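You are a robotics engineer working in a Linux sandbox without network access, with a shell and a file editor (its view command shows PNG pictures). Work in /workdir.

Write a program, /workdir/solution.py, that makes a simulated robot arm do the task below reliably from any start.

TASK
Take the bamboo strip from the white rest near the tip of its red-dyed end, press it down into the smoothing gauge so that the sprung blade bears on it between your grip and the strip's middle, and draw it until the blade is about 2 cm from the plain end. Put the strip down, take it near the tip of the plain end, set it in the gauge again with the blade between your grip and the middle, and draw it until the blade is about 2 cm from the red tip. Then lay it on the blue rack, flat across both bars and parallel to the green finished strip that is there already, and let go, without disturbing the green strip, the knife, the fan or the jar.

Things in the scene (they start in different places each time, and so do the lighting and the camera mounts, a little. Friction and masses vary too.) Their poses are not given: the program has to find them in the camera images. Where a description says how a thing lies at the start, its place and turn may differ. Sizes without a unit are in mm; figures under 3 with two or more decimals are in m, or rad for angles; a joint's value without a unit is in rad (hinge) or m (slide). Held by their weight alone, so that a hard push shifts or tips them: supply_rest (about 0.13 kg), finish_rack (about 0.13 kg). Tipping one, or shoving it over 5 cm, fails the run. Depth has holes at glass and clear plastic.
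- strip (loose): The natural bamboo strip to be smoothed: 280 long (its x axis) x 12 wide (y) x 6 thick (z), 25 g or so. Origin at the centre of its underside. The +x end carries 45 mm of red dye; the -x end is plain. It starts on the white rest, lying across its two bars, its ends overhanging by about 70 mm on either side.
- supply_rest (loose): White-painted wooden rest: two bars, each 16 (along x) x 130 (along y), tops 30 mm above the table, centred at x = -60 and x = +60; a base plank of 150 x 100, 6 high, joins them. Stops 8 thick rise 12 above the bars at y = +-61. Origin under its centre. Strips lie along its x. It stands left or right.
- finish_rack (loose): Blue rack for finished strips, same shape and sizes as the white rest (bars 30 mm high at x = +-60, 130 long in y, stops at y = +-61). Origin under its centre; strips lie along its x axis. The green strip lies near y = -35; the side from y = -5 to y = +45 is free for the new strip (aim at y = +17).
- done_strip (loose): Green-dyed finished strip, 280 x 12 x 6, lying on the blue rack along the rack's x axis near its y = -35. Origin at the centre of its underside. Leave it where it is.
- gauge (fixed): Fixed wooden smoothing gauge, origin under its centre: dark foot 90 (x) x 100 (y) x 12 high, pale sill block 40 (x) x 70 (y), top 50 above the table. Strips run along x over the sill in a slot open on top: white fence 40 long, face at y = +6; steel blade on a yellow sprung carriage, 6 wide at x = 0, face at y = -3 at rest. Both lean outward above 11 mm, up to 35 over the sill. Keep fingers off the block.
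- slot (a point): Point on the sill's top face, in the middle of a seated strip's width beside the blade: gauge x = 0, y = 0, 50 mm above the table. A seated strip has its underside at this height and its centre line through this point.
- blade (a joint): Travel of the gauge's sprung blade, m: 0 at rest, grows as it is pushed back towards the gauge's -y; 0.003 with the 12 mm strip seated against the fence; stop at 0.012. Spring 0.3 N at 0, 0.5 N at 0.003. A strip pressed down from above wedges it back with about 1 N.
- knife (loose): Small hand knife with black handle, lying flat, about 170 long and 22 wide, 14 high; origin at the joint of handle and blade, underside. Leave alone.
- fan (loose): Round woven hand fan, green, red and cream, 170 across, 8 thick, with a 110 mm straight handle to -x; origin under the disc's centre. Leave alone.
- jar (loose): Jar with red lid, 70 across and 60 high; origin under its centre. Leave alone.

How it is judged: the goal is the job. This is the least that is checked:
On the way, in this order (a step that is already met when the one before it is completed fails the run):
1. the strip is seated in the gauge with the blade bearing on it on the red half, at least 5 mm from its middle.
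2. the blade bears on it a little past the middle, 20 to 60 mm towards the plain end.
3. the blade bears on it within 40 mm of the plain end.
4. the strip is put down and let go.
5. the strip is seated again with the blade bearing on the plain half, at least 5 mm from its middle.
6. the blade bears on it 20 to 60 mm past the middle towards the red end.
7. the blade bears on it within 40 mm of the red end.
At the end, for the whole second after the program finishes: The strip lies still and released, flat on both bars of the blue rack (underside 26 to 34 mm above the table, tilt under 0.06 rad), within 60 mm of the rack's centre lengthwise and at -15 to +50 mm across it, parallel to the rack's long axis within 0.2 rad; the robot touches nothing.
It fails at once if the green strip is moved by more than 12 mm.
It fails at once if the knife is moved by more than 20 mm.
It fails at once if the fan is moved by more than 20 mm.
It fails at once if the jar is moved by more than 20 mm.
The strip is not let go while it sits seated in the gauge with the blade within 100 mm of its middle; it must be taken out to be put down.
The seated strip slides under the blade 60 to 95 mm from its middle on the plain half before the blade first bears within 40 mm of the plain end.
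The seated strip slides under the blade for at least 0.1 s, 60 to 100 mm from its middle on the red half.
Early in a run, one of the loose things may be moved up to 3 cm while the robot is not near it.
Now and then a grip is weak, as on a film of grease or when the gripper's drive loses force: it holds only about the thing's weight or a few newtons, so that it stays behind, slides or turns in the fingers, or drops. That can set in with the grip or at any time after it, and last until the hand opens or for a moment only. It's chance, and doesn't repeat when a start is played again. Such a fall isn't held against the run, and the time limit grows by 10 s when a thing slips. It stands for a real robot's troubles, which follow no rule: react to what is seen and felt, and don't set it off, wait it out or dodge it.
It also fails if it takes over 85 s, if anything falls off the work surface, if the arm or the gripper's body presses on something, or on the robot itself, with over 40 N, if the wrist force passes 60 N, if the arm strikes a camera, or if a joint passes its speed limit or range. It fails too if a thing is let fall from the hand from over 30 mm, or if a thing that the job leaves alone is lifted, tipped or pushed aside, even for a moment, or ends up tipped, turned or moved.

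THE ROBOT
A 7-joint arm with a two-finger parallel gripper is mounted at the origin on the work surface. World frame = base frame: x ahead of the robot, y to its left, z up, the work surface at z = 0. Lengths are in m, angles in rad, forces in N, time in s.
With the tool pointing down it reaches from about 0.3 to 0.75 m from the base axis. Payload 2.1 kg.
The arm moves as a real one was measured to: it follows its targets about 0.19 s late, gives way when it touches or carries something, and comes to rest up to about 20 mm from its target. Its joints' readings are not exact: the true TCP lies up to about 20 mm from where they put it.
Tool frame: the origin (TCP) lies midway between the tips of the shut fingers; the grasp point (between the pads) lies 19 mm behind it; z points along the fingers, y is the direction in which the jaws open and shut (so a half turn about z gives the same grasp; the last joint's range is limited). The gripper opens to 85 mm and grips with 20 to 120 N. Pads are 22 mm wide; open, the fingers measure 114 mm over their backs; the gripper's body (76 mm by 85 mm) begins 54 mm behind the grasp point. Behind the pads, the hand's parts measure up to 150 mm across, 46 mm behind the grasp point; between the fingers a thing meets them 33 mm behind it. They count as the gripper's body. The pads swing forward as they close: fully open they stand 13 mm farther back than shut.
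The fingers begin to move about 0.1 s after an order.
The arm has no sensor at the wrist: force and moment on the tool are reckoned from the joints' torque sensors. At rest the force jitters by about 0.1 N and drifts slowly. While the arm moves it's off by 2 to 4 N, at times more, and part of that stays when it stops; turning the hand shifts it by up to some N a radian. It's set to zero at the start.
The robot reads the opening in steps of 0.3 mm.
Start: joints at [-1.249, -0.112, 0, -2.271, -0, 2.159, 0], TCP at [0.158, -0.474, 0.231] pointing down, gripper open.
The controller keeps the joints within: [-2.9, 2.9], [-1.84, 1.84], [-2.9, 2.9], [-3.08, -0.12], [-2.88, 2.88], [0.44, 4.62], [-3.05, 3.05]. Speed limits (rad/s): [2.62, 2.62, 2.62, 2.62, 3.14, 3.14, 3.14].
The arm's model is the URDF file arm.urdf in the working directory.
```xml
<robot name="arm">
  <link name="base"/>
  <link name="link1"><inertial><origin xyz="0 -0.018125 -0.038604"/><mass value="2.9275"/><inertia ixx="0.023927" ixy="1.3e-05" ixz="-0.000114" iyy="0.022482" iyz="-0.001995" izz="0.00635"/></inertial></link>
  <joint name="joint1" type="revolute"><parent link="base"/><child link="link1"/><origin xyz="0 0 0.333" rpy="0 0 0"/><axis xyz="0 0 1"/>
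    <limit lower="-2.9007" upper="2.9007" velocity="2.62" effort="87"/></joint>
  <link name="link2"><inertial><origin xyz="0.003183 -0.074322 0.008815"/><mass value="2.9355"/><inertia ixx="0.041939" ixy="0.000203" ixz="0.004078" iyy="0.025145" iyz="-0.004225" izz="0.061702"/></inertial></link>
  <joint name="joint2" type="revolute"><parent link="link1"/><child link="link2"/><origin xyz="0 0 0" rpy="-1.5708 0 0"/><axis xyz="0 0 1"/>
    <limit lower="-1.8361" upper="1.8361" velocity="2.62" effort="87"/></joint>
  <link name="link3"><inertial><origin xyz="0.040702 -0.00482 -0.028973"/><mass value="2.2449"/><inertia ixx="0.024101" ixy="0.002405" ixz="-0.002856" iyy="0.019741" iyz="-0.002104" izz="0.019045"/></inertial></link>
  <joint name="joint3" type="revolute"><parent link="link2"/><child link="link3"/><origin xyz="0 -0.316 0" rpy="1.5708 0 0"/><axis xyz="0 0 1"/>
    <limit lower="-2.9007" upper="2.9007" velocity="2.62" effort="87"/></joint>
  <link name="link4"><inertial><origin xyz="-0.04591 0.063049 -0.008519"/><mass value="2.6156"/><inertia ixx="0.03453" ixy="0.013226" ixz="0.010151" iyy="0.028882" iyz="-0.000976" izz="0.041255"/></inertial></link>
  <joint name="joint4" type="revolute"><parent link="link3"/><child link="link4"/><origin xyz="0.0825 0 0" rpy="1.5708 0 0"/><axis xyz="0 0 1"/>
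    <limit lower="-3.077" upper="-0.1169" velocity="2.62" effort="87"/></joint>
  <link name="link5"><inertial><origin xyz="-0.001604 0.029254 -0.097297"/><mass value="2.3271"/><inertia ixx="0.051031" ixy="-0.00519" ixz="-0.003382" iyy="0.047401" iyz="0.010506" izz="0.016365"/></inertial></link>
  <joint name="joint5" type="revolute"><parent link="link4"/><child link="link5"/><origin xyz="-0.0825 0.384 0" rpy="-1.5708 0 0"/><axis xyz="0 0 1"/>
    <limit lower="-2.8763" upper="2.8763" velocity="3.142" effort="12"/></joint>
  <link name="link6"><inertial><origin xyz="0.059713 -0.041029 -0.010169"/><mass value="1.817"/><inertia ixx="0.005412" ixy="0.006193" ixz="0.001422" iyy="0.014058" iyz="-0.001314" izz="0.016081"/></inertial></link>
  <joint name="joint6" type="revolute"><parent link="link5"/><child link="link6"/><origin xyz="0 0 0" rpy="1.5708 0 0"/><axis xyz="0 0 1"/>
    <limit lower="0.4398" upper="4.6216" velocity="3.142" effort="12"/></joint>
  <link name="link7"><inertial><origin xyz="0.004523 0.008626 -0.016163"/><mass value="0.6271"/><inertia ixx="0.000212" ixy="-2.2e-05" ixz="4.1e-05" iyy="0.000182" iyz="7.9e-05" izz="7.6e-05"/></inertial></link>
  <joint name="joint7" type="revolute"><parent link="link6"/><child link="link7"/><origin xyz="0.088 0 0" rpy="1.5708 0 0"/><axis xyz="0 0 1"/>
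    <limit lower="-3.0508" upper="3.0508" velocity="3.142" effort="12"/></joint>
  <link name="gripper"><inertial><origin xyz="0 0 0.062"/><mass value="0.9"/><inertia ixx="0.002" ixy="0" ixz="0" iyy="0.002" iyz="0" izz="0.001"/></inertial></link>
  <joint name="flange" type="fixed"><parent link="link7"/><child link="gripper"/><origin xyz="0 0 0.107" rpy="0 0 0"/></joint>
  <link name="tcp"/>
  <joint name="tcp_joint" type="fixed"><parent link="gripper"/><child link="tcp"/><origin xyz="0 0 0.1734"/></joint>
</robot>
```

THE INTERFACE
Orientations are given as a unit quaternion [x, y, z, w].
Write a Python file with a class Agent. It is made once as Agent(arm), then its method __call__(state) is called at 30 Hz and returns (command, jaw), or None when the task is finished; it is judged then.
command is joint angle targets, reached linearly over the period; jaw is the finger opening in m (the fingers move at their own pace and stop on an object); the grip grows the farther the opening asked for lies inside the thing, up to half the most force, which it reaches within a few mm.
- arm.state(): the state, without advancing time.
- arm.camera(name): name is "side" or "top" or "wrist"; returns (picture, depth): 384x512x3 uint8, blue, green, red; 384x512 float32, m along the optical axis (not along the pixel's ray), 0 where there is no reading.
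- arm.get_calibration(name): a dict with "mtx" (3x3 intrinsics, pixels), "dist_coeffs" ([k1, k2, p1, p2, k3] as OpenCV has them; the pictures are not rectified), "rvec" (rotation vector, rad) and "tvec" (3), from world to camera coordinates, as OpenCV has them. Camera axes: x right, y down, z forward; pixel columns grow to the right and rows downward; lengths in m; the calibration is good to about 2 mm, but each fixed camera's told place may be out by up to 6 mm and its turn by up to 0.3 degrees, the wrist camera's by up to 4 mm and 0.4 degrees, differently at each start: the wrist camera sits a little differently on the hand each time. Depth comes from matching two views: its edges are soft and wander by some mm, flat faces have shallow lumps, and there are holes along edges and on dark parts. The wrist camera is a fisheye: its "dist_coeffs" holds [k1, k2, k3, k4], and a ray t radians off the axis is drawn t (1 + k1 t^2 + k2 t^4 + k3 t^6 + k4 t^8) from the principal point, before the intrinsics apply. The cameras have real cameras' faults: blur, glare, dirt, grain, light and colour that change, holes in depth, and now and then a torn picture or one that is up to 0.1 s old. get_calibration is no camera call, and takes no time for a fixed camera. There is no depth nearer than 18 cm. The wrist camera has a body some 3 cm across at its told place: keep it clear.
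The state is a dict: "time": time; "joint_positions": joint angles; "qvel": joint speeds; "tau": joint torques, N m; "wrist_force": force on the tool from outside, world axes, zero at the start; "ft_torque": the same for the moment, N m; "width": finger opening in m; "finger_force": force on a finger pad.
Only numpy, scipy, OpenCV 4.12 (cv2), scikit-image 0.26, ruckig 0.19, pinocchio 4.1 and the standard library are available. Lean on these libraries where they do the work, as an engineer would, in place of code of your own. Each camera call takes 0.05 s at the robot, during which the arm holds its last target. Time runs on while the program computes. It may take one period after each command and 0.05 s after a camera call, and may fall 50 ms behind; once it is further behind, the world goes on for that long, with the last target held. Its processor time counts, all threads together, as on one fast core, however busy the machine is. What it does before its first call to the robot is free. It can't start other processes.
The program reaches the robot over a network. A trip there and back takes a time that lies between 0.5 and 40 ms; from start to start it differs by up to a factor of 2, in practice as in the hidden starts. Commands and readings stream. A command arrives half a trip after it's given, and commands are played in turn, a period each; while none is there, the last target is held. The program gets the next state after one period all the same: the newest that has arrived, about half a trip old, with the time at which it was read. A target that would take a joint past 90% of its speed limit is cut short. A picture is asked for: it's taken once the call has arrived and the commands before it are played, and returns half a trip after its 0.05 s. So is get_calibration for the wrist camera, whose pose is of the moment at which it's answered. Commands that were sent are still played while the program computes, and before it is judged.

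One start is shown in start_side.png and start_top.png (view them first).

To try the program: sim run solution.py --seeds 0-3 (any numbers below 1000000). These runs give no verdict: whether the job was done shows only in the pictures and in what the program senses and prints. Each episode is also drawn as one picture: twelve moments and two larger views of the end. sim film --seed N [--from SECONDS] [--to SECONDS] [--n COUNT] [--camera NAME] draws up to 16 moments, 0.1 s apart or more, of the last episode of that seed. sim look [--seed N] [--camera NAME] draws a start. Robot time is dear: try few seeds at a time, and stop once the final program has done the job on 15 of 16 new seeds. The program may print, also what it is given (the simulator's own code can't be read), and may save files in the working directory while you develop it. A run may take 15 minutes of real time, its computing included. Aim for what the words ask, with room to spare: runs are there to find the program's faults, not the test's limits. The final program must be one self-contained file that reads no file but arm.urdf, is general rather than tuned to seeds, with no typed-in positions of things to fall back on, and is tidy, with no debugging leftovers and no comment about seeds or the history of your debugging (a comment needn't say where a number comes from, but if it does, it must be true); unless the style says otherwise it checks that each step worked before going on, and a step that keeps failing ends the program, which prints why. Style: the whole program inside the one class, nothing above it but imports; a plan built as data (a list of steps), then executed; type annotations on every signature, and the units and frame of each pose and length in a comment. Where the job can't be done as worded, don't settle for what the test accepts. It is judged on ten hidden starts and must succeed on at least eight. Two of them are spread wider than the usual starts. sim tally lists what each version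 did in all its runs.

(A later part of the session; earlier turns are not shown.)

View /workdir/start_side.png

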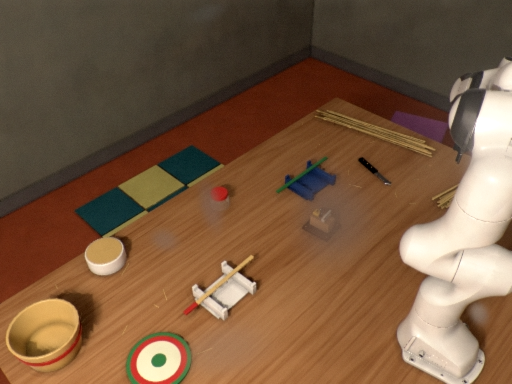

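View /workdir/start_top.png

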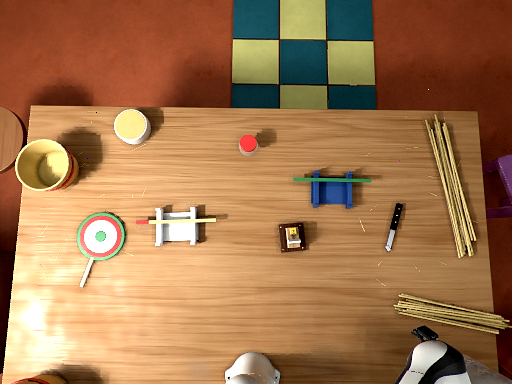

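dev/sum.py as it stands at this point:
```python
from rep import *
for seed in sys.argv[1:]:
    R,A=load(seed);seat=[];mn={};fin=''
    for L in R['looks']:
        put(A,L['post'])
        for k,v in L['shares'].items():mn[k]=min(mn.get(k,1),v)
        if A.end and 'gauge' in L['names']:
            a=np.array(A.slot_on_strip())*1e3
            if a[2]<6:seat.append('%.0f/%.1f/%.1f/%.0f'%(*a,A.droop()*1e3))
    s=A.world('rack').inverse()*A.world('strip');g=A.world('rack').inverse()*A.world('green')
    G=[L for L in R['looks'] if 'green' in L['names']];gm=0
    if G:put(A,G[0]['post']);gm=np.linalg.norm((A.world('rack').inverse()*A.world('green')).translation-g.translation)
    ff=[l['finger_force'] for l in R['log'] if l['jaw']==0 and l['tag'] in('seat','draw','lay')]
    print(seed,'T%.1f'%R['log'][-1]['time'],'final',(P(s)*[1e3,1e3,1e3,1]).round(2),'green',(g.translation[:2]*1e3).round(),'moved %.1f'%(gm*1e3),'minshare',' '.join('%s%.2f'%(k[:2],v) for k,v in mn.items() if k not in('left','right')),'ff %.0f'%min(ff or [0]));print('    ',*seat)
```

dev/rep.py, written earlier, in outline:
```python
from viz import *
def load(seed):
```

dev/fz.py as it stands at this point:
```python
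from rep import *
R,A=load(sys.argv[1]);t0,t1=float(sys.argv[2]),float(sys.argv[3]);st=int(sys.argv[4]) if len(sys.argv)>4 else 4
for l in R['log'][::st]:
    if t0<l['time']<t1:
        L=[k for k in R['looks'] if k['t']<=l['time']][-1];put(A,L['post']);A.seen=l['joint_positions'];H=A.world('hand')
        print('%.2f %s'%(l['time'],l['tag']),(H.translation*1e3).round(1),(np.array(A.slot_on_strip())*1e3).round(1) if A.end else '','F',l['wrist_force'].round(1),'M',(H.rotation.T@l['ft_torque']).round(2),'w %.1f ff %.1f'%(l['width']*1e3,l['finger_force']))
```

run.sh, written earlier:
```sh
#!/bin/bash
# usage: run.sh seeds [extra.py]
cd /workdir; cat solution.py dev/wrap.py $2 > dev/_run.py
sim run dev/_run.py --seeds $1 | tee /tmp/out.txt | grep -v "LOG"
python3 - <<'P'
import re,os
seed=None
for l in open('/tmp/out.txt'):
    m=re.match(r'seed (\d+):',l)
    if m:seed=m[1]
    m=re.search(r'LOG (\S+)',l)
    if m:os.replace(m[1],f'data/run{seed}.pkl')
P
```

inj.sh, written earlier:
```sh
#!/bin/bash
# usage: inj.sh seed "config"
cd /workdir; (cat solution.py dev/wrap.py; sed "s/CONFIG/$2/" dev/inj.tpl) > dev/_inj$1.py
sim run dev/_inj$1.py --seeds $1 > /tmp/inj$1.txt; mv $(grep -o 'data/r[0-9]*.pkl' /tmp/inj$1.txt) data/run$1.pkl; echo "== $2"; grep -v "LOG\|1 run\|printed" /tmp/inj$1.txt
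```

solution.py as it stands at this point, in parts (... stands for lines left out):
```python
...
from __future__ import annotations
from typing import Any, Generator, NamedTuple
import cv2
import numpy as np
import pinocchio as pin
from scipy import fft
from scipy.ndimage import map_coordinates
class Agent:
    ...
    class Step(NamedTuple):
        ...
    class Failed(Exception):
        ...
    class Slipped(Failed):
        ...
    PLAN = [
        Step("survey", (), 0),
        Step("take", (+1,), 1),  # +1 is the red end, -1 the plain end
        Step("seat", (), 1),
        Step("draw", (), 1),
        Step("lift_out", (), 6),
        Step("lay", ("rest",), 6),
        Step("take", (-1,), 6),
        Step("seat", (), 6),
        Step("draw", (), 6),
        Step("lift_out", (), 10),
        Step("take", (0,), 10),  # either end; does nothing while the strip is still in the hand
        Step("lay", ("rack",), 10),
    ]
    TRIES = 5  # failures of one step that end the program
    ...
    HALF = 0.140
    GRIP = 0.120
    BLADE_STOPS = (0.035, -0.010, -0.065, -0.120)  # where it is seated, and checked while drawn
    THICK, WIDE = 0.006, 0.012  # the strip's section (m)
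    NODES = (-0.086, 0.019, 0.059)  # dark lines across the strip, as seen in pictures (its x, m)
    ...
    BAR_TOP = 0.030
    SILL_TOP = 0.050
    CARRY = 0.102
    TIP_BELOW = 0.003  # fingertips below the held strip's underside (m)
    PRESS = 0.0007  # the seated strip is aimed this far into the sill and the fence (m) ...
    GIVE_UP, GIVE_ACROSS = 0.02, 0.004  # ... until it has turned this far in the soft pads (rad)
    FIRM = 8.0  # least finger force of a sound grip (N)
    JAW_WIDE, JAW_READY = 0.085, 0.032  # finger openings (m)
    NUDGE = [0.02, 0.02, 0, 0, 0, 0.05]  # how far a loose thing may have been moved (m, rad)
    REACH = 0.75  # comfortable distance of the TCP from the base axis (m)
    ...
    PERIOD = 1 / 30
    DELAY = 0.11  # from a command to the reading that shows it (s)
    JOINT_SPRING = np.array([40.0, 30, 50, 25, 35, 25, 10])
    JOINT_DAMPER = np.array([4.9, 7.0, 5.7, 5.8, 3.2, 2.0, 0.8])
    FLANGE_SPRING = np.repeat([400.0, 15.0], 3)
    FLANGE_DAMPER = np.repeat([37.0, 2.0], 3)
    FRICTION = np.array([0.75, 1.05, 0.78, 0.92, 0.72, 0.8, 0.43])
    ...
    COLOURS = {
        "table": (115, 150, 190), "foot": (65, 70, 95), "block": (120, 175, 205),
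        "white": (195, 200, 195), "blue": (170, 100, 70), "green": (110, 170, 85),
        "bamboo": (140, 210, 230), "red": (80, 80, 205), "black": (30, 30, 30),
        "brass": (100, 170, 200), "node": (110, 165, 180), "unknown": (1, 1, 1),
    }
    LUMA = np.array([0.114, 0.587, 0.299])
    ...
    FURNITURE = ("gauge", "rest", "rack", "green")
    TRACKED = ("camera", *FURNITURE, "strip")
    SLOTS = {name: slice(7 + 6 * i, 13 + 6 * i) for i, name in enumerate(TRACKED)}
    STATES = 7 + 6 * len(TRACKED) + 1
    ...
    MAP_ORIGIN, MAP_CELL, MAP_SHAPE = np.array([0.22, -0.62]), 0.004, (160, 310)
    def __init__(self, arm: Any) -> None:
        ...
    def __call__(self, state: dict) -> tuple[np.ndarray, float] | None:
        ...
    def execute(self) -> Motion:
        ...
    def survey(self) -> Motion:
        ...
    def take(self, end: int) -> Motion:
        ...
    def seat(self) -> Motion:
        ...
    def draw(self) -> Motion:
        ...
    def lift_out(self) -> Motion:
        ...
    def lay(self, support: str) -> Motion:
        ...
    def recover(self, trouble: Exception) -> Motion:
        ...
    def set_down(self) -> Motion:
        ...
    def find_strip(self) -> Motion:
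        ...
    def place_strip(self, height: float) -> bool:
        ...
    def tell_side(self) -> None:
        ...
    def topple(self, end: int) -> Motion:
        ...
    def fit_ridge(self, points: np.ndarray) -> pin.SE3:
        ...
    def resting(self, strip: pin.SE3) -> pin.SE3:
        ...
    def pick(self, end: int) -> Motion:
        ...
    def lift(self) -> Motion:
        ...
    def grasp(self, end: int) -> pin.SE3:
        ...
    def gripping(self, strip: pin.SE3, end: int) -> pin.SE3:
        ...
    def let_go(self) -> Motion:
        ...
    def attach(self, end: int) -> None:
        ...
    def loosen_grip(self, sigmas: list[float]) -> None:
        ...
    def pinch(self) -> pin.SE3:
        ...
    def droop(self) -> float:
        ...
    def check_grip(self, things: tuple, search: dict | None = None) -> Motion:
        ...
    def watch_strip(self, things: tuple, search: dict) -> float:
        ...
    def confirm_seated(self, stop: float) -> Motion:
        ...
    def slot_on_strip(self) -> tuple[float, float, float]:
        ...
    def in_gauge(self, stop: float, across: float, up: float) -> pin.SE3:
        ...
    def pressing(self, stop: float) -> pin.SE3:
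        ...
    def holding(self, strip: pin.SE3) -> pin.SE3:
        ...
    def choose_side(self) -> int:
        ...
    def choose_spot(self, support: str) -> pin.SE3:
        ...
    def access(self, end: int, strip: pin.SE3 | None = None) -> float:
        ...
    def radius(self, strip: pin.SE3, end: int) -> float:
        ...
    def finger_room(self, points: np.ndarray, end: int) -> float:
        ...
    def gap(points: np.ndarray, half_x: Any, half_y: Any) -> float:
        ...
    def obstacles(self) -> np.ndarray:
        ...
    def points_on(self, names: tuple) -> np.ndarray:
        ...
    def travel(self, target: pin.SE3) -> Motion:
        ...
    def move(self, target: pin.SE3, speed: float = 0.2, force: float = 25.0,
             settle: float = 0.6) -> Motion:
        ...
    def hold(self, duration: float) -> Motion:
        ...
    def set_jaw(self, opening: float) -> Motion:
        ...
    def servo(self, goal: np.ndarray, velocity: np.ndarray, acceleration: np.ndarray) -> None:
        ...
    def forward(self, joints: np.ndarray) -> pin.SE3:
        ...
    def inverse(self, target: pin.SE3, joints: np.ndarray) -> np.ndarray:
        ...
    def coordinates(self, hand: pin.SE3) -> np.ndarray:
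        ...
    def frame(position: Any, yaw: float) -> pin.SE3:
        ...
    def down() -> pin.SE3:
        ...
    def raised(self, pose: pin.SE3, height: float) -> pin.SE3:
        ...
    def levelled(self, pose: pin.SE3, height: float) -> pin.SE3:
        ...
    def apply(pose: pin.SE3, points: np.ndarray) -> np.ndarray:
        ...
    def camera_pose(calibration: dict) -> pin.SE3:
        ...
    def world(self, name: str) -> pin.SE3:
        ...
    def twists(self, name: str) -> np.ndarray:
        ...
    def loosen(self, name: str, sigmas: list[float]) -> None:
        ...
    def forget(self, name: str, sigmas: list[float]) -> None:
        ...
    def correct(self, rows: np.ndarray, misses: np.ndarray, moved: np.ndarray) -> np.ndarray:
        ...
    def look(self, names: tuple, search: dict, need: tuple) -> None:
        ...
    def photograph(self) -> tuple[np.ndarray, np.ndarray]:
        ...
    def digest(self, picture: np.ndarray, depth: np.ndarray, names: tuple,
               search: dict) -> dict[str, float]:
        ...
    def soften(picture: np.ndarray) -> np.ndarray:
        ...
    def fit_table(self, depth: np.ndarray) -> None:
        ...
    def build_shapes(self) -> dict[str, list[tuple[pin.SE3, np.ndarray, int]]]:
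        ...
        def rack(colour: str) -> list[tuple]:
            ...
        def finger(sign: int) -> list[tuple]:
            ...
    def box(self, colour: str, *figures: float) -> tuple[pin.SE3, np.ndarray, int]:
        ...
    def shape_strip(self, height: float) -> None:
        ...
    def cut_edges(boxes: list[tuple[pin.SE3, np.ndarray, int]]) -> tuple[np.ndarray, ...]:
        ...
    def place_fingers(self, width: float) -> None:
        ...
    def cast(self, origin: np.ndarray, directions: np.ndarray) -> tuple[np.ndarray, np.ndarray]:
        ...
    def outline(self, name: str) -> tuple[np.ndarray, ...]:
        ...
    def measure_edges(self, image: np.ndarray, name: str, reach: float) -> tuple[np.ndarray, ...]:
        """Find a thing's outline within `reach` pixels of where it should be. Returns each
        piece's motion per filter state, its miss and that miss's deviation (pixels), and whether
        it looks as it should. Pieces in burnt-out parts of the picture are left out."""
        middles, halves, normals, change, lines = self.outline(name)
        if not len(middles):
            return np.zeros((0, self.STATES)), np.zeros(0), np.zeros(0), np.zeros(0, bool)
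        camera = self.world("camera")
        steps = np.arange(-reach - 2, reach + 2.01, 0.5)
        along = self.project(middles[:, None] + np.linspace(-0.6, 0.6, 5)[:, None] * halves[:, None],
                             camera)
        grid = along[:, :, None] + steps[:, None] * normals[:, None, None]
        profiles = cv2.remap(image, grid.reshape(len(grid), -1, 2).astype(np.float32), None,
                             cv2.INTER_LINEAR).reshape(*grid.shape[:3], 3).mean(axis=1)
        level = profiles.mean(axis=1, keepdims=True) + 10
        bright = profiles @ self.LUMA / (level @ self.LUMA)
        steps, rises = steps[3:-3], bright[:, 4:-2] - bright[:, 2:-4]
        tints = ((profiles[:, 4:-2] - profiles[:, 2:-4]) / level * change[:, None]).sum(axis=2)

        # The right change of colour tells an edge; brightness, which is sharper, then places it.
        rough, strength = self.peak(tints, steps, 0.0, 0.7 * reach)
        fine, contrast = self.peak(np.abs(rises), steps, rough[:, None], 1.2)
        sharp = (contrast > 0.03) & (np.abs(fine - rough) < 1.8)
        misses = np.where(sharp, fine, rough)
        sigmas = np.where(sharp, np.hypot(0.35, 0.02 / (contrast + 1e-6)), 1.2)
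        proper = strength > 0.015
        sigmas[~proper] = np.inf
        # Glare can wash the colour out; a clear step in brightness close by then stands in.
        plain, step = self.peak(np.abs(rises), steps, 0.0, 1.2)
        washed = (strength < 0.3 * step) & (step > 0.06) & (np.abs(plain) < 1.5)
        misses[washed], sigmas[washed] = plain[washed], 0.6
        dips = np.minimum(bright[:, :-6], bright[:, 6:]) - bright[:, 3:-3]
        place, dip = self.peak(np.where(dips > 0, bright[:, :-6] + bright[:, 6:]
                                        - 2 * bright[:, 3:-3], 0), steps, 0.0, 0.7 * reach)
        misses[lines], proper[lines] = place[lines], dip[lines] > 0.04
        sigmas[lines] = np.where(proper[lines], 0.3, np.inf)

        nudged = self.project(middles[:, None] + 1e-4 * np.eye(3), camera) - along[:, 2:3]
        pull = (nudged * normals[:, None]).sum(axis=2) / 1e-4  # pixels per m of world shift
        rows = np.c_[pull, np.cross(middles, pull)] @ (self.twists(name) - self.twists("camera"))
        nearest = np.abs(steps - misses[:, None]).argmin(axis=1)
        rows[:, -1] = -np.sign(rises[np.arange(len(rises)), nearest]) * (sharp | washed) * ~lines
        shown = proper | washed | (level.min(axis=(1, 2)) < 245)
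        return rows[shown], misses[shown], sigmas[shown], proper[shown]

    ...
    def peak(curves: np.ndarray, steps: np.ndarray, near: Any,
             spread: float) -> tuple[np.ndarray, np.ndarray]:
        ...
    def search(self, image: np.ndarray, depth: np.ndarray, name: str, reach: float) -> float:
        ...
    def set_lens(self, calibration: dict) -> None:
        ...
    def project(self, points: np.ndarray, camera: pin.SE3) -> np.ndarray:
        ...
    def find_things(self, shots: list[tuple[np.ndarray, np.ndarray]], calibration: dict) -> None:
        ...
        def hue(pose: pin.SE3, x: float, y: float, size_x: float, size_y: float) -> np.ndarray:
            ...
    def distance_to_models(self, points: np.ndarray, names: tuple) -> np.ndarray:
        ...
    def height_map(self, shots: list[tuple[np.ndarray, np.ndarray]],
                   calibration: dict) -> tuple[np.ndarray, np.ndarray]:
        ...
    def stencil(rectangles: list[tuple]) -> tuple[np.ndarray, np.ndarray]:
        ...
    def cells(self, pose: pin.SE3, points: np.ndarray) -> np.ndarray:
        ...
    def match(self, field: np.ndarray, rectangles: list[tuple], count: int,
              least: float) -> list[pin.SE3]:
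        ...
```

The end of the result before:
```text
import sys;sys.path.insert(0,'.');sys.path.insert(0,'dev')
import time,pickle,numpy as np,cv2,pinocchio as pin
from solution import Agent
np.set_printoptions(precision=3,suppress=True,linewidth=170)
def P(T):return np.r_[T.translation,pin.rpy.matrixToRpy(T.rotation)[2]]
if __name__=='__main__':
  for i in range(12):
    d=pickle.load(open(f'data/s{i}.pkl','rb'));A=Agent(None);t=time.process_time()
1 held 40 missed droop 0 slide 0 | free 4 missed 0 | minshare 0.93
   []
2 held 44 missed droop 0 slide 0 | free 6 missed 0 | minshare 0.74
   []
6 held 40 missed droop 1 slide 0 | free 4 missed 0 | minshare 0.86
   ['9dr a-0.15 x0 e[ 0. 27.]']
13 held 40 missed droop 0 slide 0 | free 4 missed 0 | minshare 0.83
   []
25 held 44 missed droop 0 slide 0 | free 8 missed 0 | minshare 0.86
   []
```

```bash
cd /workdir && time dev/run.sh 40,47,53,56 && python3 dev/sum.py 40 47 53 56
```

```text
seed 40: ran (50.71 s, 1.24 s of it while the program computed)
  peaks (forces smoothed over 0.04 s; joint_speed as a share of its limit): {'wrist_N': 3.78, 'joint_speed': 0.52}
  printed:
    49.2 s: the strip is smoothed and lies on the rack
seed 47: ran (56.29 s, 1.51 s of it while the program computed)
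  peaks (forces smoothed over 0.04 s; joint_speed as a share of its limit): {'wrist_N': 3.84, 'joint_speed': 0.64}
  printed:
    6.6 s: step 1 (take) failed: the grip has gone weak
    54.8 s: the strip is smoothed and lies on the rack
seed 53: ran (51.23 s, 0.95 s of it while the program computed)
  peaks (forces smoothed over 0.04 s; joint_speed as a share of its limit): {'wrist_N': 3.82, 'joint_speed': 0.5}
  printed:
    49.8 s: the strip is smoothed and lies on the rack
seed 56: ran (50.63 s, 1.3 s of it while the program computed)
  peaks (forces smoothed over 0.04 s; joint_speed as a share of its limit): {'wrist_N': 3.9, 'joint_speed': 0.63}
  printed:
    49.1 s: the strip is smoothed and lies on the rack
seed 40 drawn, picture: /workdir/pics/film_79_40.png
seed 47 drawn, picture: /workdir/pics/film_79_47.png
seed 53 drawn, picture: /workdir/pics/film_79_53.png
seed 56 drawn, picture: /workdir/pics/film_79_56.png
4 run
40 T49.2 final [ 0.24 23.23 30.17 -0.  ] green [  5. -33.] moved 0.4 minshare re0.82 st0.90 ga0.84 ra0.80 gr0.80 ff 60
     35/-0.0/0.1/-16 -10/-0.2/0.2/-18 -65/-0.0/0.0/-22 -120/-0.1/0.1/-24 34/0.2/0.7/-11 -10/0.2/0.1/-9 -66/0.1/-0.1/-14 -120/0.1/-0.1/-15
47 T54.8 final [-0.77 22.98 30.11 -0.  ] green [  2. -33.] moved 0.5 minshare re0.83 st0.85 ga0.79 ra0.82 gr0.77 ff 60
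     36/-0.0/0.1/-8 -10/-0.2/0.1/-10 -65/0.0/0.5/-16 -120/0.1/0.5/-17 35/0.1/0.8/-10 -10/0.2/0.1/-10 -65/0.0/0.4/-15 -120/0.1/-0.8/-11
53 T49.8 final [ 0.7  17.01 30.2  -0.  ] green [  2. -38.] moved 0.3 minshare re0.79 st0.86 ga0.86 ra0.81 gr0.87 ff 58
     35/-0.2/0.6/-14 -10/0.0/0.6/-18 -65/-0.1/0.9/-19 -121/-0.0/0.8/-18 35/0.1/1.2/57 -10/0.4/0.5/63 -65/0.6/0.3/57 -120/0.4/-0.1/56
56 T49.1 final [ 0.02 23.11 30.14 -0.  ] green [ -3. -38.] moved 0.3 minshare re0.82 st0.81 ga0.87 ra0.77 gr0.78 ff 60
     35/-0.1/0.9/-7 -10/-0.0/1.3/-17 -65/-0.0/1.0/-17 -120/-0.2/0.9/-18 34/-0.1/1.1/-10 -9/0.0/0.8/-15 -65/0.1/0.5/-15 -121/0.2/0.6/-18

real	1m54.811s
user	0m0.104s
sys	0m0.039s
```

View /workdir/pics/film_79_47.png

```bash
cd /workdir && python3 dev/rep.py 53 | cut -c1-160 | sed -n 16,32p; sim tally | tail -3
```

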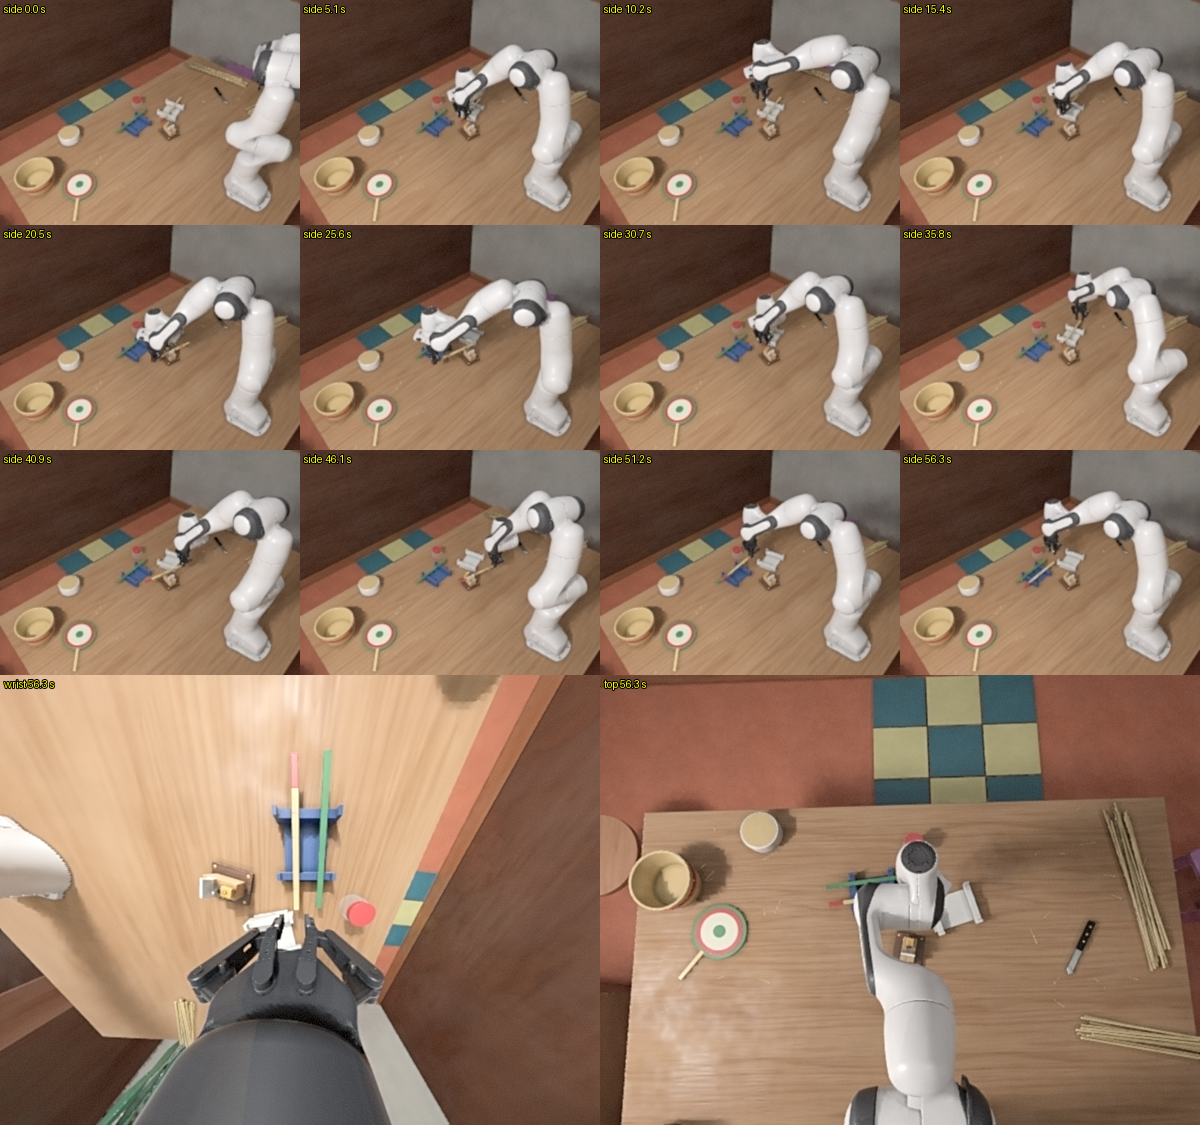

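```text
15  29.1 take     cpu0.27 re0.79 st0.86 le1.00 ri1.00 | err 0.6 1.9 | cam [-0.2  0.5  0.3] strip [ 588.8  221.5   30.  1740.5]
16  30.4 take     cpu0.05 re0.87 st0.88 le1.00 ri1.00 | err 0.9 1.1 | cam [-0.2  0.5  0.4] strip [ 588.5  222.1   29.9 1740.2]
17  31.6 take     cpu0.02 re0.94 st0.96 le1.00 ri1.00 | err 1.4 0.4 | cam [-0.2  0.5  0.5] strip [ 588.4  222.1   29.8 1739.8]
18  33.2 take     cpu0.05 st0.94 | err 1.0 2.3 | tip 19.5 y 0.0 z -3.8 droop 0.005 yaw 0.000
19  35.2 seat     cpu0.10 ga0.92 st0.95 | err 1.3 1.4 | tip 20.2 y -0.1 z -2.2 droop 0.082 yaw 0.002 | slot [32.5 -0.4 45.4]
20  35.9 seat     cpu0.05 ga0.98 st0.95 | err 1.4 3.2 | tip 20.3 y -0.1 z -1.7 droop 0.080 yaw 0.001 | slot [31.1 -0.1 52.8]
21  36.8 seat     cpu0.05 ga0.90 st0.93 | err 0.8 1.0 | tip 20.4 y -0.1 z -1.4 droop 0.079 yaw -0.001 | slot [34.4  0.2 21. ]
22  37.9 seat     cpu0.05 ga0.92 st0.93 | err 0.7 2.9 | tip 20.2 y -0.1 z -1.6 droop 0.057 yaw -0.002 | slot [34.7  0.1  1.2]
23  39.3 draw     cpu0.05 ga0.91 st0.97 | err 0.4 1.8 | tip 20.3 y -0.1 z -1.5 droop 0.063 yaw -0.002 | slot [-9.8  0.4  0.5]
24  40.9 draw     cpu0.05 ga0.86 st0.98 | err 0.2 0.9 | tip 20.3 y -0.1 z -1.3 droop 0.057 yaw -0.003 | slot [-65.2   0.6   0.3]
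25  42.6 draw     cpu0.04 ga0.89 st0.90 | err 0.5 0.6 | tip 20.3 y -0.0 z -1.2 droop 0.056 yaw -0.001 | slot [-120.4    0.4   -0.1]
26  44.0 lift_out cpu0.04 st0.93 | err 1.4 4.2 | tip 20.5 y -0.1 z -1.2 droop 0.078 yaw -0.000
27  45.9 lay      cpu0.20 ra0.82 gr0.96 st0.95 | err 1.7 0.5 | tip 20.5 y -0.0 z -1.3 droop 0.076 yaw 0.001
28  47.3 lay      cpu0.09 ra0.81 gr0.93 st0.92 | err 1.0 3.1 | tip 20.6 y 0.1 z -1.1 droop 0.084 yaw 0.002
29  49.8 lay      cpu0.06 ra0.90 gr0.87 st0.96 | err 0.4 3.0 | cam [0.  0.4 0.7] strip [ 688.3  -89.2   30.  1489.9]
[(0.4, 'take'), (9.1, 'seat'), (13.4, 'draw'), (18.1, 'lift_out'), (19.5, 'lay'), (25.6, 'take'), (33.2, 'seat'), (37.9, 'draw'), (42.6, 'lift_out'), (44.0, 'ta
version 16, dev/snap2.py: 36 runs, on seeds 30-65; peak wrist force 0 N, highest fall 0 mm, largest shift of a thing to be left alone 0 mm
version 17, dev/_run.py: 4 runs, on seeds 40,47,53,56; peak wrist force 4 N, highest fall 0 mm, largest shift of a thing to be left alone 0 mm
The program as it stands hasn't run.
```

```bash
cd /workdir && grep -h "KIND,TAG" dev/_inj2*.py; (dev/inj.sh 21 "'drop','seat',1,0.9" > /tmp/a1 & dev/inj.sh 23 "'drop','seat',2,0.6" >/tmp/a2 & dev/inj.sh 24 "'grease','draw',1,1.5" >/tmp/a3 & dev/inj.sh 35 "'grease','draw',2,2.2" > /tmp/a4 & wait); cat /tmp/a[1-4]; sim tally | tail -5
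```

```text
    KIND,TAG,NTH,AFTER='drop','seat',1,0.9
    KIND,TAG,NTH,AFTER='drop','seat',2,0.6
    KIND,TAG,NTH,AFTER='drop','draw',1,0.7
    KIND,TAG,NTH,AFTER='grease','lay',2,0.7
    KIND,TAG,NTH,AFTER='grease','draw',2,0.3
    KIND,TAG,NTH,AFTER='grease','lift_out',1,0.0
== 'drop','seat',1,0.9
seed 21: ran (62.12 s, 1.1 s of it while the program computed)
  peaks (forces smoothed over 0.04 s; joint_speed as a share of its limit): {'wrist_N': 3.9, 'joint_speed': 0.52}
    INJECT drop 9.6
    9.8 s: step 2 (seat) failed: the grip has gone weak
    60.5 s: the strip is smoothed and lies on the rack
seed 21 drawn, picture: /workdir/pics/film_83_21.png
== 'drop','seat',2,0.6
seed 23: ran (68.09 s, 1.41 s of it while the program computed)
  peaks (forces smoothed over 0.04 s; joint_speed as a share of its limit): {'wrist_N': 4.51, 'joint_speed': 0.64}
    30.2 s: step 6 (take) failed: the grip has gone weak
    INJECT drop 40.0
    40.1 s: step 7 (seat) failed: the grip has gone weak
    66.7 s: the strip is smoothed and lies on the rack
seed 23 drawn, picture: /workdir/pics/film_80_23.png
== 'grease','draw',1,1.5
seed 24: stopped at 85.00 s: out of time (85.0 s, 0.95 s of it while the program computed)
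  peaks (forces smoothed over 0.04 s; joint_speed as a share of its limit): {'wrist_N': 14.94, 'joint_speed': 0.63}
    INJECT grease 13.0
    18.4 s: step 4 (lift_out) failed: the strip has slipped: it droops 0.38 rad and its tip is 19 mm past the middle of the pads
    41.6 s: step 8 (draw) failed: the strip is not seated: -0.5 mm across, 5.3 mm up
    55.2 s: step 8 (draw) failed: the strip is not seated: -0.5 mm across, 3.1 mm up
    77.4 s: step 9 (lift_out) failed: the strip has slipped: it droops 0.43 rad and its tip is -6 mm past the middle of the pads
seed 24 drawn, picture: /workdir/pics/film_81_24.png
== 'grease','draw',2,2.2
seed 35: ran (68.35 s, 1.26 s of it while the program computed)
  peaks (forces smoothed over 0.04 s; joint_speed as a share of its limit): {'wrist_N': 4.63, 'joint_speed': 0.51}
    6.9 s: step 1 (take) failed: the grip has gone weak
    INJECT grease 46.4
    51.0 s: step 9 (lift_out) failed: the strip has slipped: it droops 0.42 rad and its tip is 18 mm past the middle of the pads
    66.9 s: the strip is smoothed and lies on the rack
seed 35 drawn, picture: /workdir/pics/film_82_35.png
version 18, dev/_inj21.py: 1 runs, on seeds 21; peak wrist force 4 N, highest fall 55 mm, largest shift of a thing to be left alone 0 mm
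version 19, dev/_inj35.py: 1 runs, on seeds 35; peak wrist force 5 N, highest fall 0 mm, largest shift of a thing to be left alone 0 mm
version 20, dev/_inj23.py: 1 runs, on seeds 23; peak wrist force 4 N, highest fall 38 mm, largest shift of a thing to be left alone 0 mm
version 21, dev/_inj24.py: 1 runs, on seeds 24; peak wrist force 15 N, highest fall 1 mm, largest shift of a thing to be left alone 0 mm
The program as it stands hasn't run.
```

```bash
cd /workdir && python3 dev/rep.py 24 | cut -c1-170
```

```text
 0   0.0          cpu0.00  | err 0.0 0.0 | cam [-0.  -0.  -0.6] strip [ 516.  -72.   30. 1309.]
 1   3.6 take     cpu0.35 re1.00 st0.77 le0.83 ri0.83 | err 1.7 2.8 | cam [ 1.5 -1.5  0.7] strip [ 524.5  -87.    30.  1359.9]
 2   4.9 take     cpu0.02 re0.92 st0.85 le1.00 ri0.83 | err 1.1 1.7 | cam [ 1.7 -1.8  0.9] strip [ 526.2  -84.5   30.1 1368.6]
 3   6.3 take     cpu0.02 re0.97 st0.98 le1.00 ri1.00 | err 1.2 1.5 | cam [ 1.9 -2.   1.2] strip [ 526.7  -81.1   30.1 1372. ]
 4   7.9 take     cpu0.04 st0.91 | err 1.1 2.4 | tip 20.1 y 0.2 z -3.9 droop -0.000 yaw -0.000
 5   9.4 seat     cpu0.09 ga0.98 st0.93 | err 0.9 2.7 | tip 20.1 y 0.2 z -3.9 droop 0.002 yaw -0.001 | slot [33.  13.1 52.7]
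 6  10.4 seat     cpu0.05 ga1.00 st0.97 | err 1.0 1.4 | tip 20.0 y 0.1 z -4.1 droop 0.003 yaw -0.000 | slot [34.4 -0.  21.4]
 7  11.5 seat     cpu0.08 ga1.00 st0.97 | err 0.9 3.4 | tip 19.8 y 0.2 z -4.1 droop -0.019 yaw 0.002 | slot [34.6 -0.2  1.3]
 8  12.9 draw     cpu0.05 ga0.97 st0.97 | err 0.6 2.8 | tip 19.8 y 0.1 z -4.3 droop -0.016 yaw -0.001 | slot [-9.4 -0.2  1.1]
 9  14.6 draw     cpu0.07 ga0.96 st0.97 | err 0.6 1.3 | tip 19.7 y 0.2 z -4.3 droop -0.030 yaw -0.006 | slot [-65.4  -0.    1.4]
10  16.2 draw     cpu0.05 ga0.94 st0.93 | err 0.3 1.2 | tip 19.6 y 0.3 z -4.3 droop -0.032 yaw -0.004 | slot [-120.     0.1    1.5]
11  17.6 lift_out cpu0.04 st0.93 | err 0.9 3.7 | tip 20.0 y 0.4 z -3.8 droop 0.199 yaw -0.003
12  18.4 lift_out cpu0.07 st0.90 | err 3.0 4.3 | tip 19.4 y 0.4 z -3.8 droop 0.376 yaw -0.004
13  27.1 take     cpu0.17 st0.93 le1.00 ri0.67 | err 1.0 2.0 | cam [ 1.6 -2.   0.7] strip [ 423.9  268.     0.  1586. ]
14  28.4 take     cpu0.02 st0.89 le0.50 ri0.83 | err 0.9 1.5 | cam [ 1.5 -2.   0.5] strip [ 424.   268.4    0.  1586.4]
15  29.1 take     cpu0.02 st0.91 le0.67 ri0.67 | err 0.9 2.3 | cam [ 1.5 -2.1  0.5] strip [ 424.1  268.5   -0.  1585.4]
16  30.9 take     cpu0.08 st0.96 | err 1.6 3.0 | tip 20.3 y 0.1 z 1.2 droop 0.019 yaw -0.001
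17  32.7 seat     cpu0.09 ga0.95 st1.00 | err 1.2 2.0 | tip 20.4 y 0.1 z 1.3 droop 0.013 yaw -0.003 | slot [33.3 -1.2 52.3]
18  33.7 seat     cpu0.05 ga0.98 st1.00 | err 0.8 3.0 | tip 20.4 y 0.1 z 1.3 droop 0.010 yaw -0.004 | slot [34.6  0.1 21.9]
19  34.7 seat     cpu0.05 ga0.97 st0.89 | err 1.0 3.4 | tip 20.4 y 0.2 z 1.4 droop 0.009 yaw -0.007 | slot [34.5 -0.  -0.6]
20  36.1 draw     cpu0.05 ga0.92 st0.95 | err 0.3 2.3 | tip 18.4 y 0.2 z 1.4 droop 0.000 yaw -0.006 | slot [-7.5  0.1  0.3]
21  37.9 draw     cpu0.05 ga0.88 st1.00 | err 0.4 0.6 | tip 18.6 y 0.2 z 1.5 droop -0.007 yaw -0.007 | slot [-65.6   0.3   0.4]
22  39.5 draw     cpu0.05 ga0.88 st1.00 | err 0.4 0.6 | tip 19.0 y 0.2 z 1.6 droop -0.030 yaw -0.006 | slot [-121.    -0.     4.7]
23  40.6 draw     cpu0.05 ga0.92 st1.00 | err 1.5 2.3 | tip 19.1 y 0.2 z 1.6 droop -0.040 yaw -0.005 | slot [-121.5    0.1    3.2]
24  41.1 draw     cpu0.05 ga0.88 st0.97 | err 0.5 1.4 | tip 19.1 y 0.2 z 1.6 droop -0.058 yaw -0.001 | slot [-120.4   -0.5    5.3]
25  42.9 recover  cpu0.04 st0.96 | err 1.7 1.5 | tip 19.2 y 0.2 z 1.6 droop -0.036 yaw 0.001
26  44.6 seat     cpu0.08 ga0.98 st1.00 | err 1.1 2.4 | tip 19.3 y 0.2 z 1.8 droop -0.037 yaw 0.001 | slot [36.3  0.8 51.2]
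27  45.6 seat     cpu0.05 ga0.97 st1.00 | err 0.5 1.4 | tip 19.3 y 0.3 z 1.8 droop -0.036 yaw 0.000 | slot [35.4  0.7 21.6]
28  47.2 seat     cpu0.05 ga0.98 st0.96 | err 2.0 5.3 | tip 19.3 y 0.3 z 1.8 droop -0.049 yaw -0.005 | slot [35.2 -0.3  2. ]
29  48.6 draw     cpu0.05 ga0.97 st0.96 | err 0.6 2.0 | tip 19.1 y 0.3 z 1.8 droop -0.060 yaw -0.003 | slot [-9.7  0.1  1.5]
30  50.3 draw     cpu0.05 ga0.79 st1.00 | err 0.6 1.3 | tip 19.6 y 0.3 z 2.0 droop -0.075 yaw 0.000 | slot [-65.5  -0.2   3.4]
31  51.4 draw     cpu0.05 ga0.81 st1.00 | err 1.6 2.0 | tip 19.6 y 0.3 z 2.0 droop -0.075 yaw 0.003 | slot [-66.5   0.2   0.4]
32  53.0 draw     cpu0.05 ga0.90 st0.97 | err 0.4 1.2 | tip 19.4 y 0.4 z 2.2 droop -0.089 yaw 0.006 | slot [-120.3   -0.3    3.5]
33  54.1 draw     cpu0.05 ga0.84 st0.97 | err 1.2 2.8 | tip 19.4 y 0.3 z 2.2 droop -0.102 yaw 0.009 | slot [-120.4   -0.2    3.5]
34  54.7 draw     cpu0.06 ga0.83 st0.97 | err 1.0 2.4 | tip 19.5 y 0.4 z 2.3 droop -0.111 yaw 0.007 | slot [-120.8   -0.5    3.1]
35  61.8 take     cpu0.17 st1.00 le1.00 ri0.83 | err 0.6 3.5 | cam [ 1.8 -1.8  0.8] strip [ 424.1  -75.1   -0.  1606.8]
36  63.1 take     cpu0.02 st0.98 le1.00 ri0.83 | err 0.3 2.1 | cam [ 1.8 -1.8  0.8] strip [ 424.1  -74.7   -0.7 1604.7]
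37  64.5 take     cpu0.02 st0.94 le1.00 ri0.83 | err 1.3 2.6 | cam [ 1.7 -1.8  0.8] strip [ 424.1  -74.1   -1.5 1605. ]
38  66.2 take     cpu0.07 st0.94 | err 1.4 2.3 | tip 19.5 y 0.3 z 2.5 droop 0.008 yaw -0.001
39  68.1 seat     cpu0.14 ga0.95 st0.95 | err 0.9 3.6 | tip 19.3 y 0.4 z 2.8 droop 0.007 yaw -0.001 | slot [35.3  0.  51.5]
40  69.1 seat     cpu0.09 ga0.95 st0.95 | err 0.5 2.3 | tip 19.3 y 0.4 z 3.0 droop 0.003 yaw -0.002 | slot [34.8  0.4 21.3]
41  70.2 seat     cpu0.06 ga0.98 st0.90 | err 1.1 2.1 | tip 19.2 y 0.5 z 3.2 droop 0.002 yaw -0.004 | slot [34.4  0.1 -1.1]
42  71.6 draw     cpu0.06 ga0.93 st0.92 | err 0.2 2.5 | tip 19.3 y 0.4 z 3.2 droop -0.001 yaw -0.004 | slot [-9.9  0.3 -1. ]
43  73.3 draw     cpu0.07 ga0.83 st1.00 | err 0.3 0.9 | tip 20.6 y 0.4 z 3.1 droop -0.016 yaw -0.002 | slot [-66.9  -0.1   1.3]
44  74.9 draw     cpu0.05 ga0.86 st0.97 | err 0.5 1.0 | tip 21.7 y 0.4 z 3.3 droop -0.035 yaw 0.000 | slot [-121.9   -0.4    3.7]
45  76.0 draw     cpu0.05 ga0.86 st0.95 | err 1.3 1.9 | tip 21.8 y 0.4 z 3.4 droop -0.041 yaw 0.003 | slot [-121.2    0.1    2.1]
46  77.4 lift_out cpu0.04 st0.82 | err 1.4 4.8 | tip -5.9 y 1.1 z 12.6 droop 0.420 yaw -0.011
47  84.3 take     cpu0.17 st0.94 le1.00 ri0.83 | err 0.8 3.5 | cam [ 1.7 -1.9  0.6] strip [ 424.7 -159.2    0.  1591.2]
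[(0.5, 'take'), (7.9, 'seat'), (11.5, 'draw'), (16.2, 'lift_out'), (18.4, 'recover'), (18.7, 'set_down'), (22.6, 'take'), (22.6, 'find_strip'), (24.0, 'FIND'), (30.9, 'se
```

```bash
cd /workdir && cat > dev/v4.py <<'E'
from rep import *
R,A=load(sys.argv[1]);ims=[]
for i in sys.argv[2:]:
    L=R['looks'][int(i)];put(A,L['post']);A.place_fingers(2*A.pose['left'].translation[1])
    b=(215,5,295,125)
    ims+= [overlay(A,L['pic'],L['names'],b,z=7)]
    print(i,(A.world('hand').translation*1e3).round(1),pin.rpy.matrixToRpy((A.world('hand')*A.down()).rotation).round(3),A.offset.round(4))
tile(ims,len(ims))
E
python3 dev/v4.py 24 10 22 33; python3 dev/fz.py 24 33 42 0.4; sim film --seed 24 --from 37.5 --to 41.5 --n 4 --camera side
```

View /workdir/m.png

```text
10 [422.8 317.3  46.3] [ 0.01  -0.029  1.583] [-0.001  0.012  0.014  0.016  0.031 -0.035 -0.002]
22 [ 428.1 -166.1   50.7] [ 0.002 -0.006 -1.563] [-0.001  0.01   0.012  0.014  0.029 -0.034  0.   ]
33 [ 427.2 -165.3   52.6] [ 0.002 -0.089 -1.553] [ 0.001  0.008  0.011  0.012  0.031 -0.034  0.003]
picture: /workdir/pics/part_3_24.png
Traceback (most recent call last):
  File "/workdir/dev/fz.py", line 2, in <module>
    R,A=load(sys.argv[1]);t0,t1=float(sys.argv[2]),float(sys.argv[3]);st=int(sys.argv[4]) if len(sys.argv)>4 else 4
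                                                                         ~~~^^^^^^^^^^^^^
ValueError: invalid literal for int() with base 10: '0.4'
```

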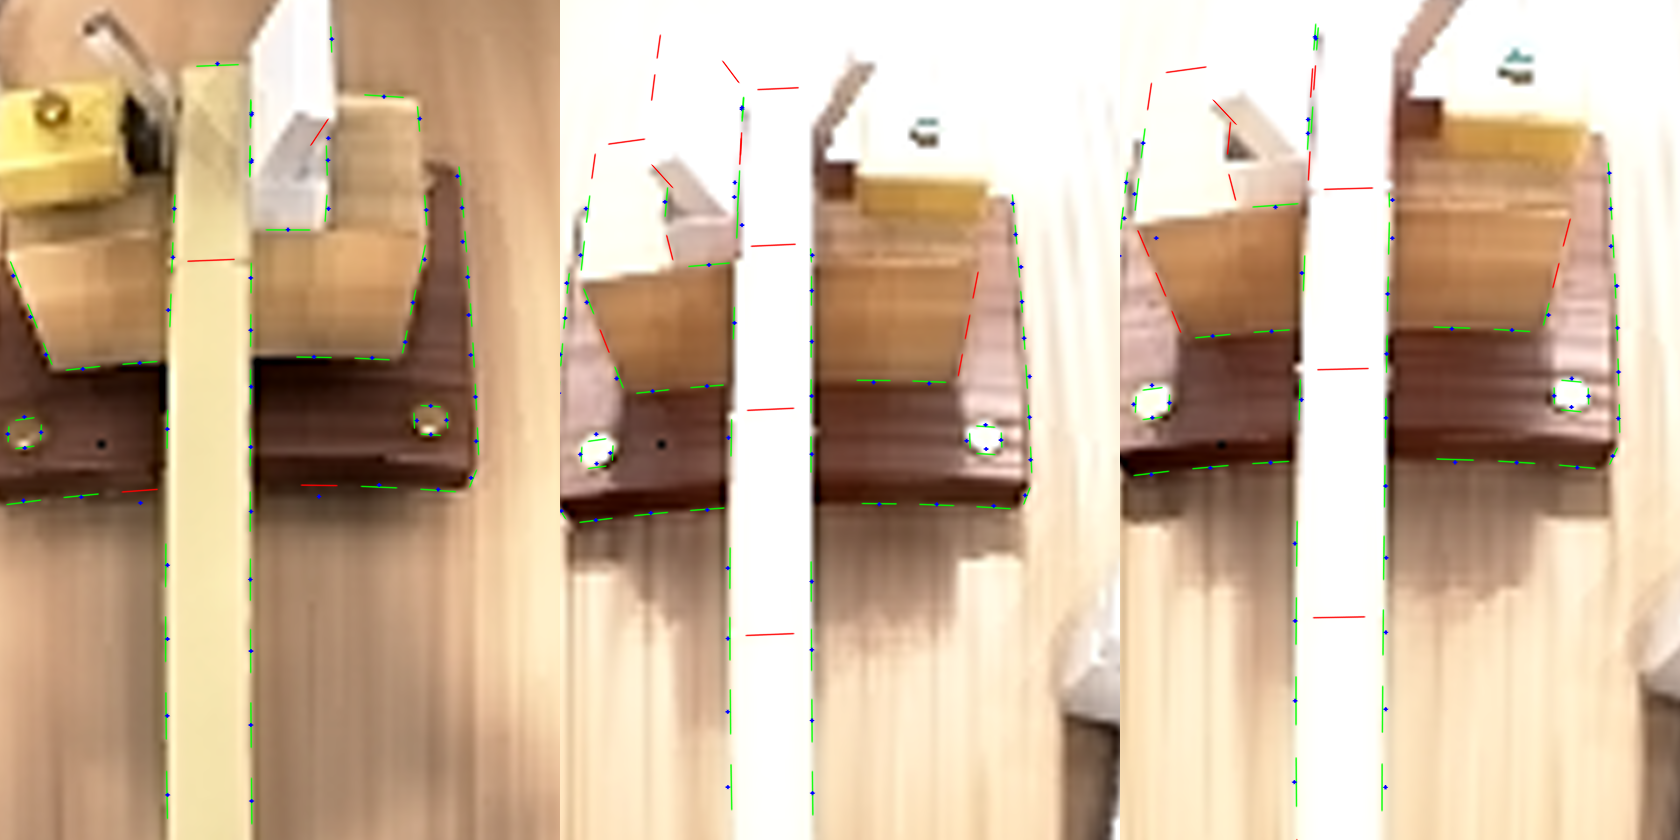

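```bash
cd /workdir && python3 - <<'E'
exec(open('dev/ed.py').read())
rep('''        nearest = np.abs(steps - misses[:, None]).argmin(axis=1)
''','''        if self.parent[name] == "hand" and name == "strip":
            # Glare swells the strip, so its width in the picture must not pass for its height.
            sides = np.abs(halves @ self.world(name).rotation[:, 0]) > 0.002
            rows[sides, self.SLOTS[name].start:self.SLOTS[name].stop:2] = 0
        nearest = np.abs(steps - misses[:, None]).argmin(axis=1)
''')
save()
E
cp data/run24.pkl data/run124.pkl; OMP_NUM_THREADS=1 python3 dev/bench.py 0 24 53 56 8 25| cut -c1-330| grep  /
```

```text
   22/109 22/106 22/102 22/102 22/78 22/85 22/77 22/77 22/102 22/105 22/104 20/2 20/3 20/3 19/-12 19/-18 19/-18 19/-12 19/8 19/6 19/6
   20/-1 20/1 20/2 20/-19 20/-14 20/-27 20/-30 20/201 20/382 20/21 20/21 20/23 21/30 19/-21 20/-21 19/-18 19/-18 19/-19 19/-23 19/-21 19/-21 19/-11 18/-30 18/-44 18/-49 18/-49 18/-50 18/-47 19/9 19/8 19/9 19/11 19/15 19/1 19/-2 18/-11 -5/451
   19/5 19/6 19/6 19/-13 19/-15 19/-16 19/-15 19/5 19/3 19/5 20/4 20/86 20/86 20/86 20/63 20/70 20/64 20/63 20/86 20/83 20/87
   20/4 20/5 20/5 20/-6 20/-14 20/-15 20/-16 20/4 20/8 20/5 20/8 20/7 20/7 20/-9 20/-14 20/-13 20/-18 20/9 20/9 20/8
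   20/6 20/9 20/8 20/-10 20/-10 20/-14 20/-23 20/10 20/8 20/8 20/4 20/1 20/-1 19/-17 19/-26 19/-40 19/-55 19/-65 18/-60 20/-0 20/-5
   20/3 20/4 20/5 20/-9 20/-14 20/-14 20/-14 20/210 19/400 20/21 20/20 20/20 21/4 21/-0 21/-1 21/-15 21/-24 21/-27 21/-30 21/6 21/0 21/5
```

```bash
cd /workdir && python3 - <<'E'
exec(open('dev/ed.py').read())
rep('''SLOTS[name].stop:2] = 0
''','''SLOTS[name].stop:2] = 0  # x, z, pitch
''')
save()
E
(dev/inj.sh 21 "'drop','seat',1,0.6" > /tmp/a1 & dev/inj.sh 51 "'drop','seat',2,1.3" >/tmp/a2 & dev/inj.sh 24 "'grease','draw',1,1.5" >/tmp/a3 & dev/inj.sh 50 "'drop','lay',1,0.8" > /tmp/a4 & wait); cat /tmp/a[1-4]; sim tally | tail -5
```

```text
== 'drop','seat',1,0.6
seed 21: ran (87.52 s, 2.15 s of it while the program computed)
  peaks (forces smoothed over 0.04 s; joint_speed as a share of its limit): {'wrist_N': 6.63, 'joint_speed': 0.62}
    8.0 s: step 1 (take) failed: the grip has gone weak
    INJECT drop 18.4
    18.6 s: step 2 (seat) failed: the grip has gone weak
    33.5 s: step 1 (take) failed: the grip has gone weak
    86.0 s: the strip is smoothed and lies on the rack
seed 21 drawn, picture: /workdir/pics/film_87_21.png
== 'drop','seat',2,1.3
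seed 51: ran (63.66 s, 1.21 s of it while the program computed)
  peaks (forces smoothed over 0.04 s; joint_speed as a share of its limit): {'wrist_N': 26.87, 'joint_speed': 0.48}
    8.2 s: step 1 (take) failed: the grip has gone weak
    9.6 s: step 2 (seat) failed: the hand met 15 N
    11.0 s: step 2 (seat) failed: the hand met 15 N
    INJECT drop 11.8
    11.9 s: step 2 (seat) failed: the grip has gone weak
    62.2 s: the strip is smoothed and lies on the rack
seed 51 drawn, picture: /workdir/pics/film_86_51.png
== 'grease','draw',1,1.5
seed 24: ran (50.19 s, 1.08 s of it while the program computed)
  peaks (forces smoothed over 0.04 s; joint_speed as a share of its limit): {'wrist_N': 22.26, 'joint_speed': 0.64}
    INJECT grease 13.4
    19.8 s: step 5 (lay) failed: the hand met 14 N
    48.6 s: the strip is smoothed and lies on the rack
seed 24 drawn, picture: /workdir/pics/film_84_24.png
== 'drop','lay',1,0.8
seed 50: ran (61.51 s, 1.51 s of it while the program computed)
  peaks (forces smoothed over 0.04 s; joint_speed as a share of its limit): {'wrist_N': 4.13, 'joint_speed': 0.5}
    INJECT drop 19.8
    19.9 s: step 5 (lay) failed: the grip has gone weak
    60.0 s: the strip is smoothed and lies on the rack
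seed 50 drawn, picture: /workdir/pics/film_85_50.png
version 22, dev/_inj24.py: 1 runs, on seeds 24; peak wrist force 22 N, highest fall 1 mm, largest shift of a thing to be left alone 0 mm
version 23, dev/_inj50.py: 1 runs, on seeds 50; peak wrist force 4 N, highest fall 26 mm, largest shift of a thing to be left alone 0 mm
version 24, dev/_inj51.py: 1 runs, on seeds 51; peak wrist force 27 N, highest fall 21 mm, largest shift of a thing to be left alone 0 mm
version 25, dev/_inj21.py: 1 runs, on seeds 21; peak wrist force 7 N, highest fall 83 mm, largest shift of a thing to be left alone 0 mm
The program as it stands hasn't run.
```

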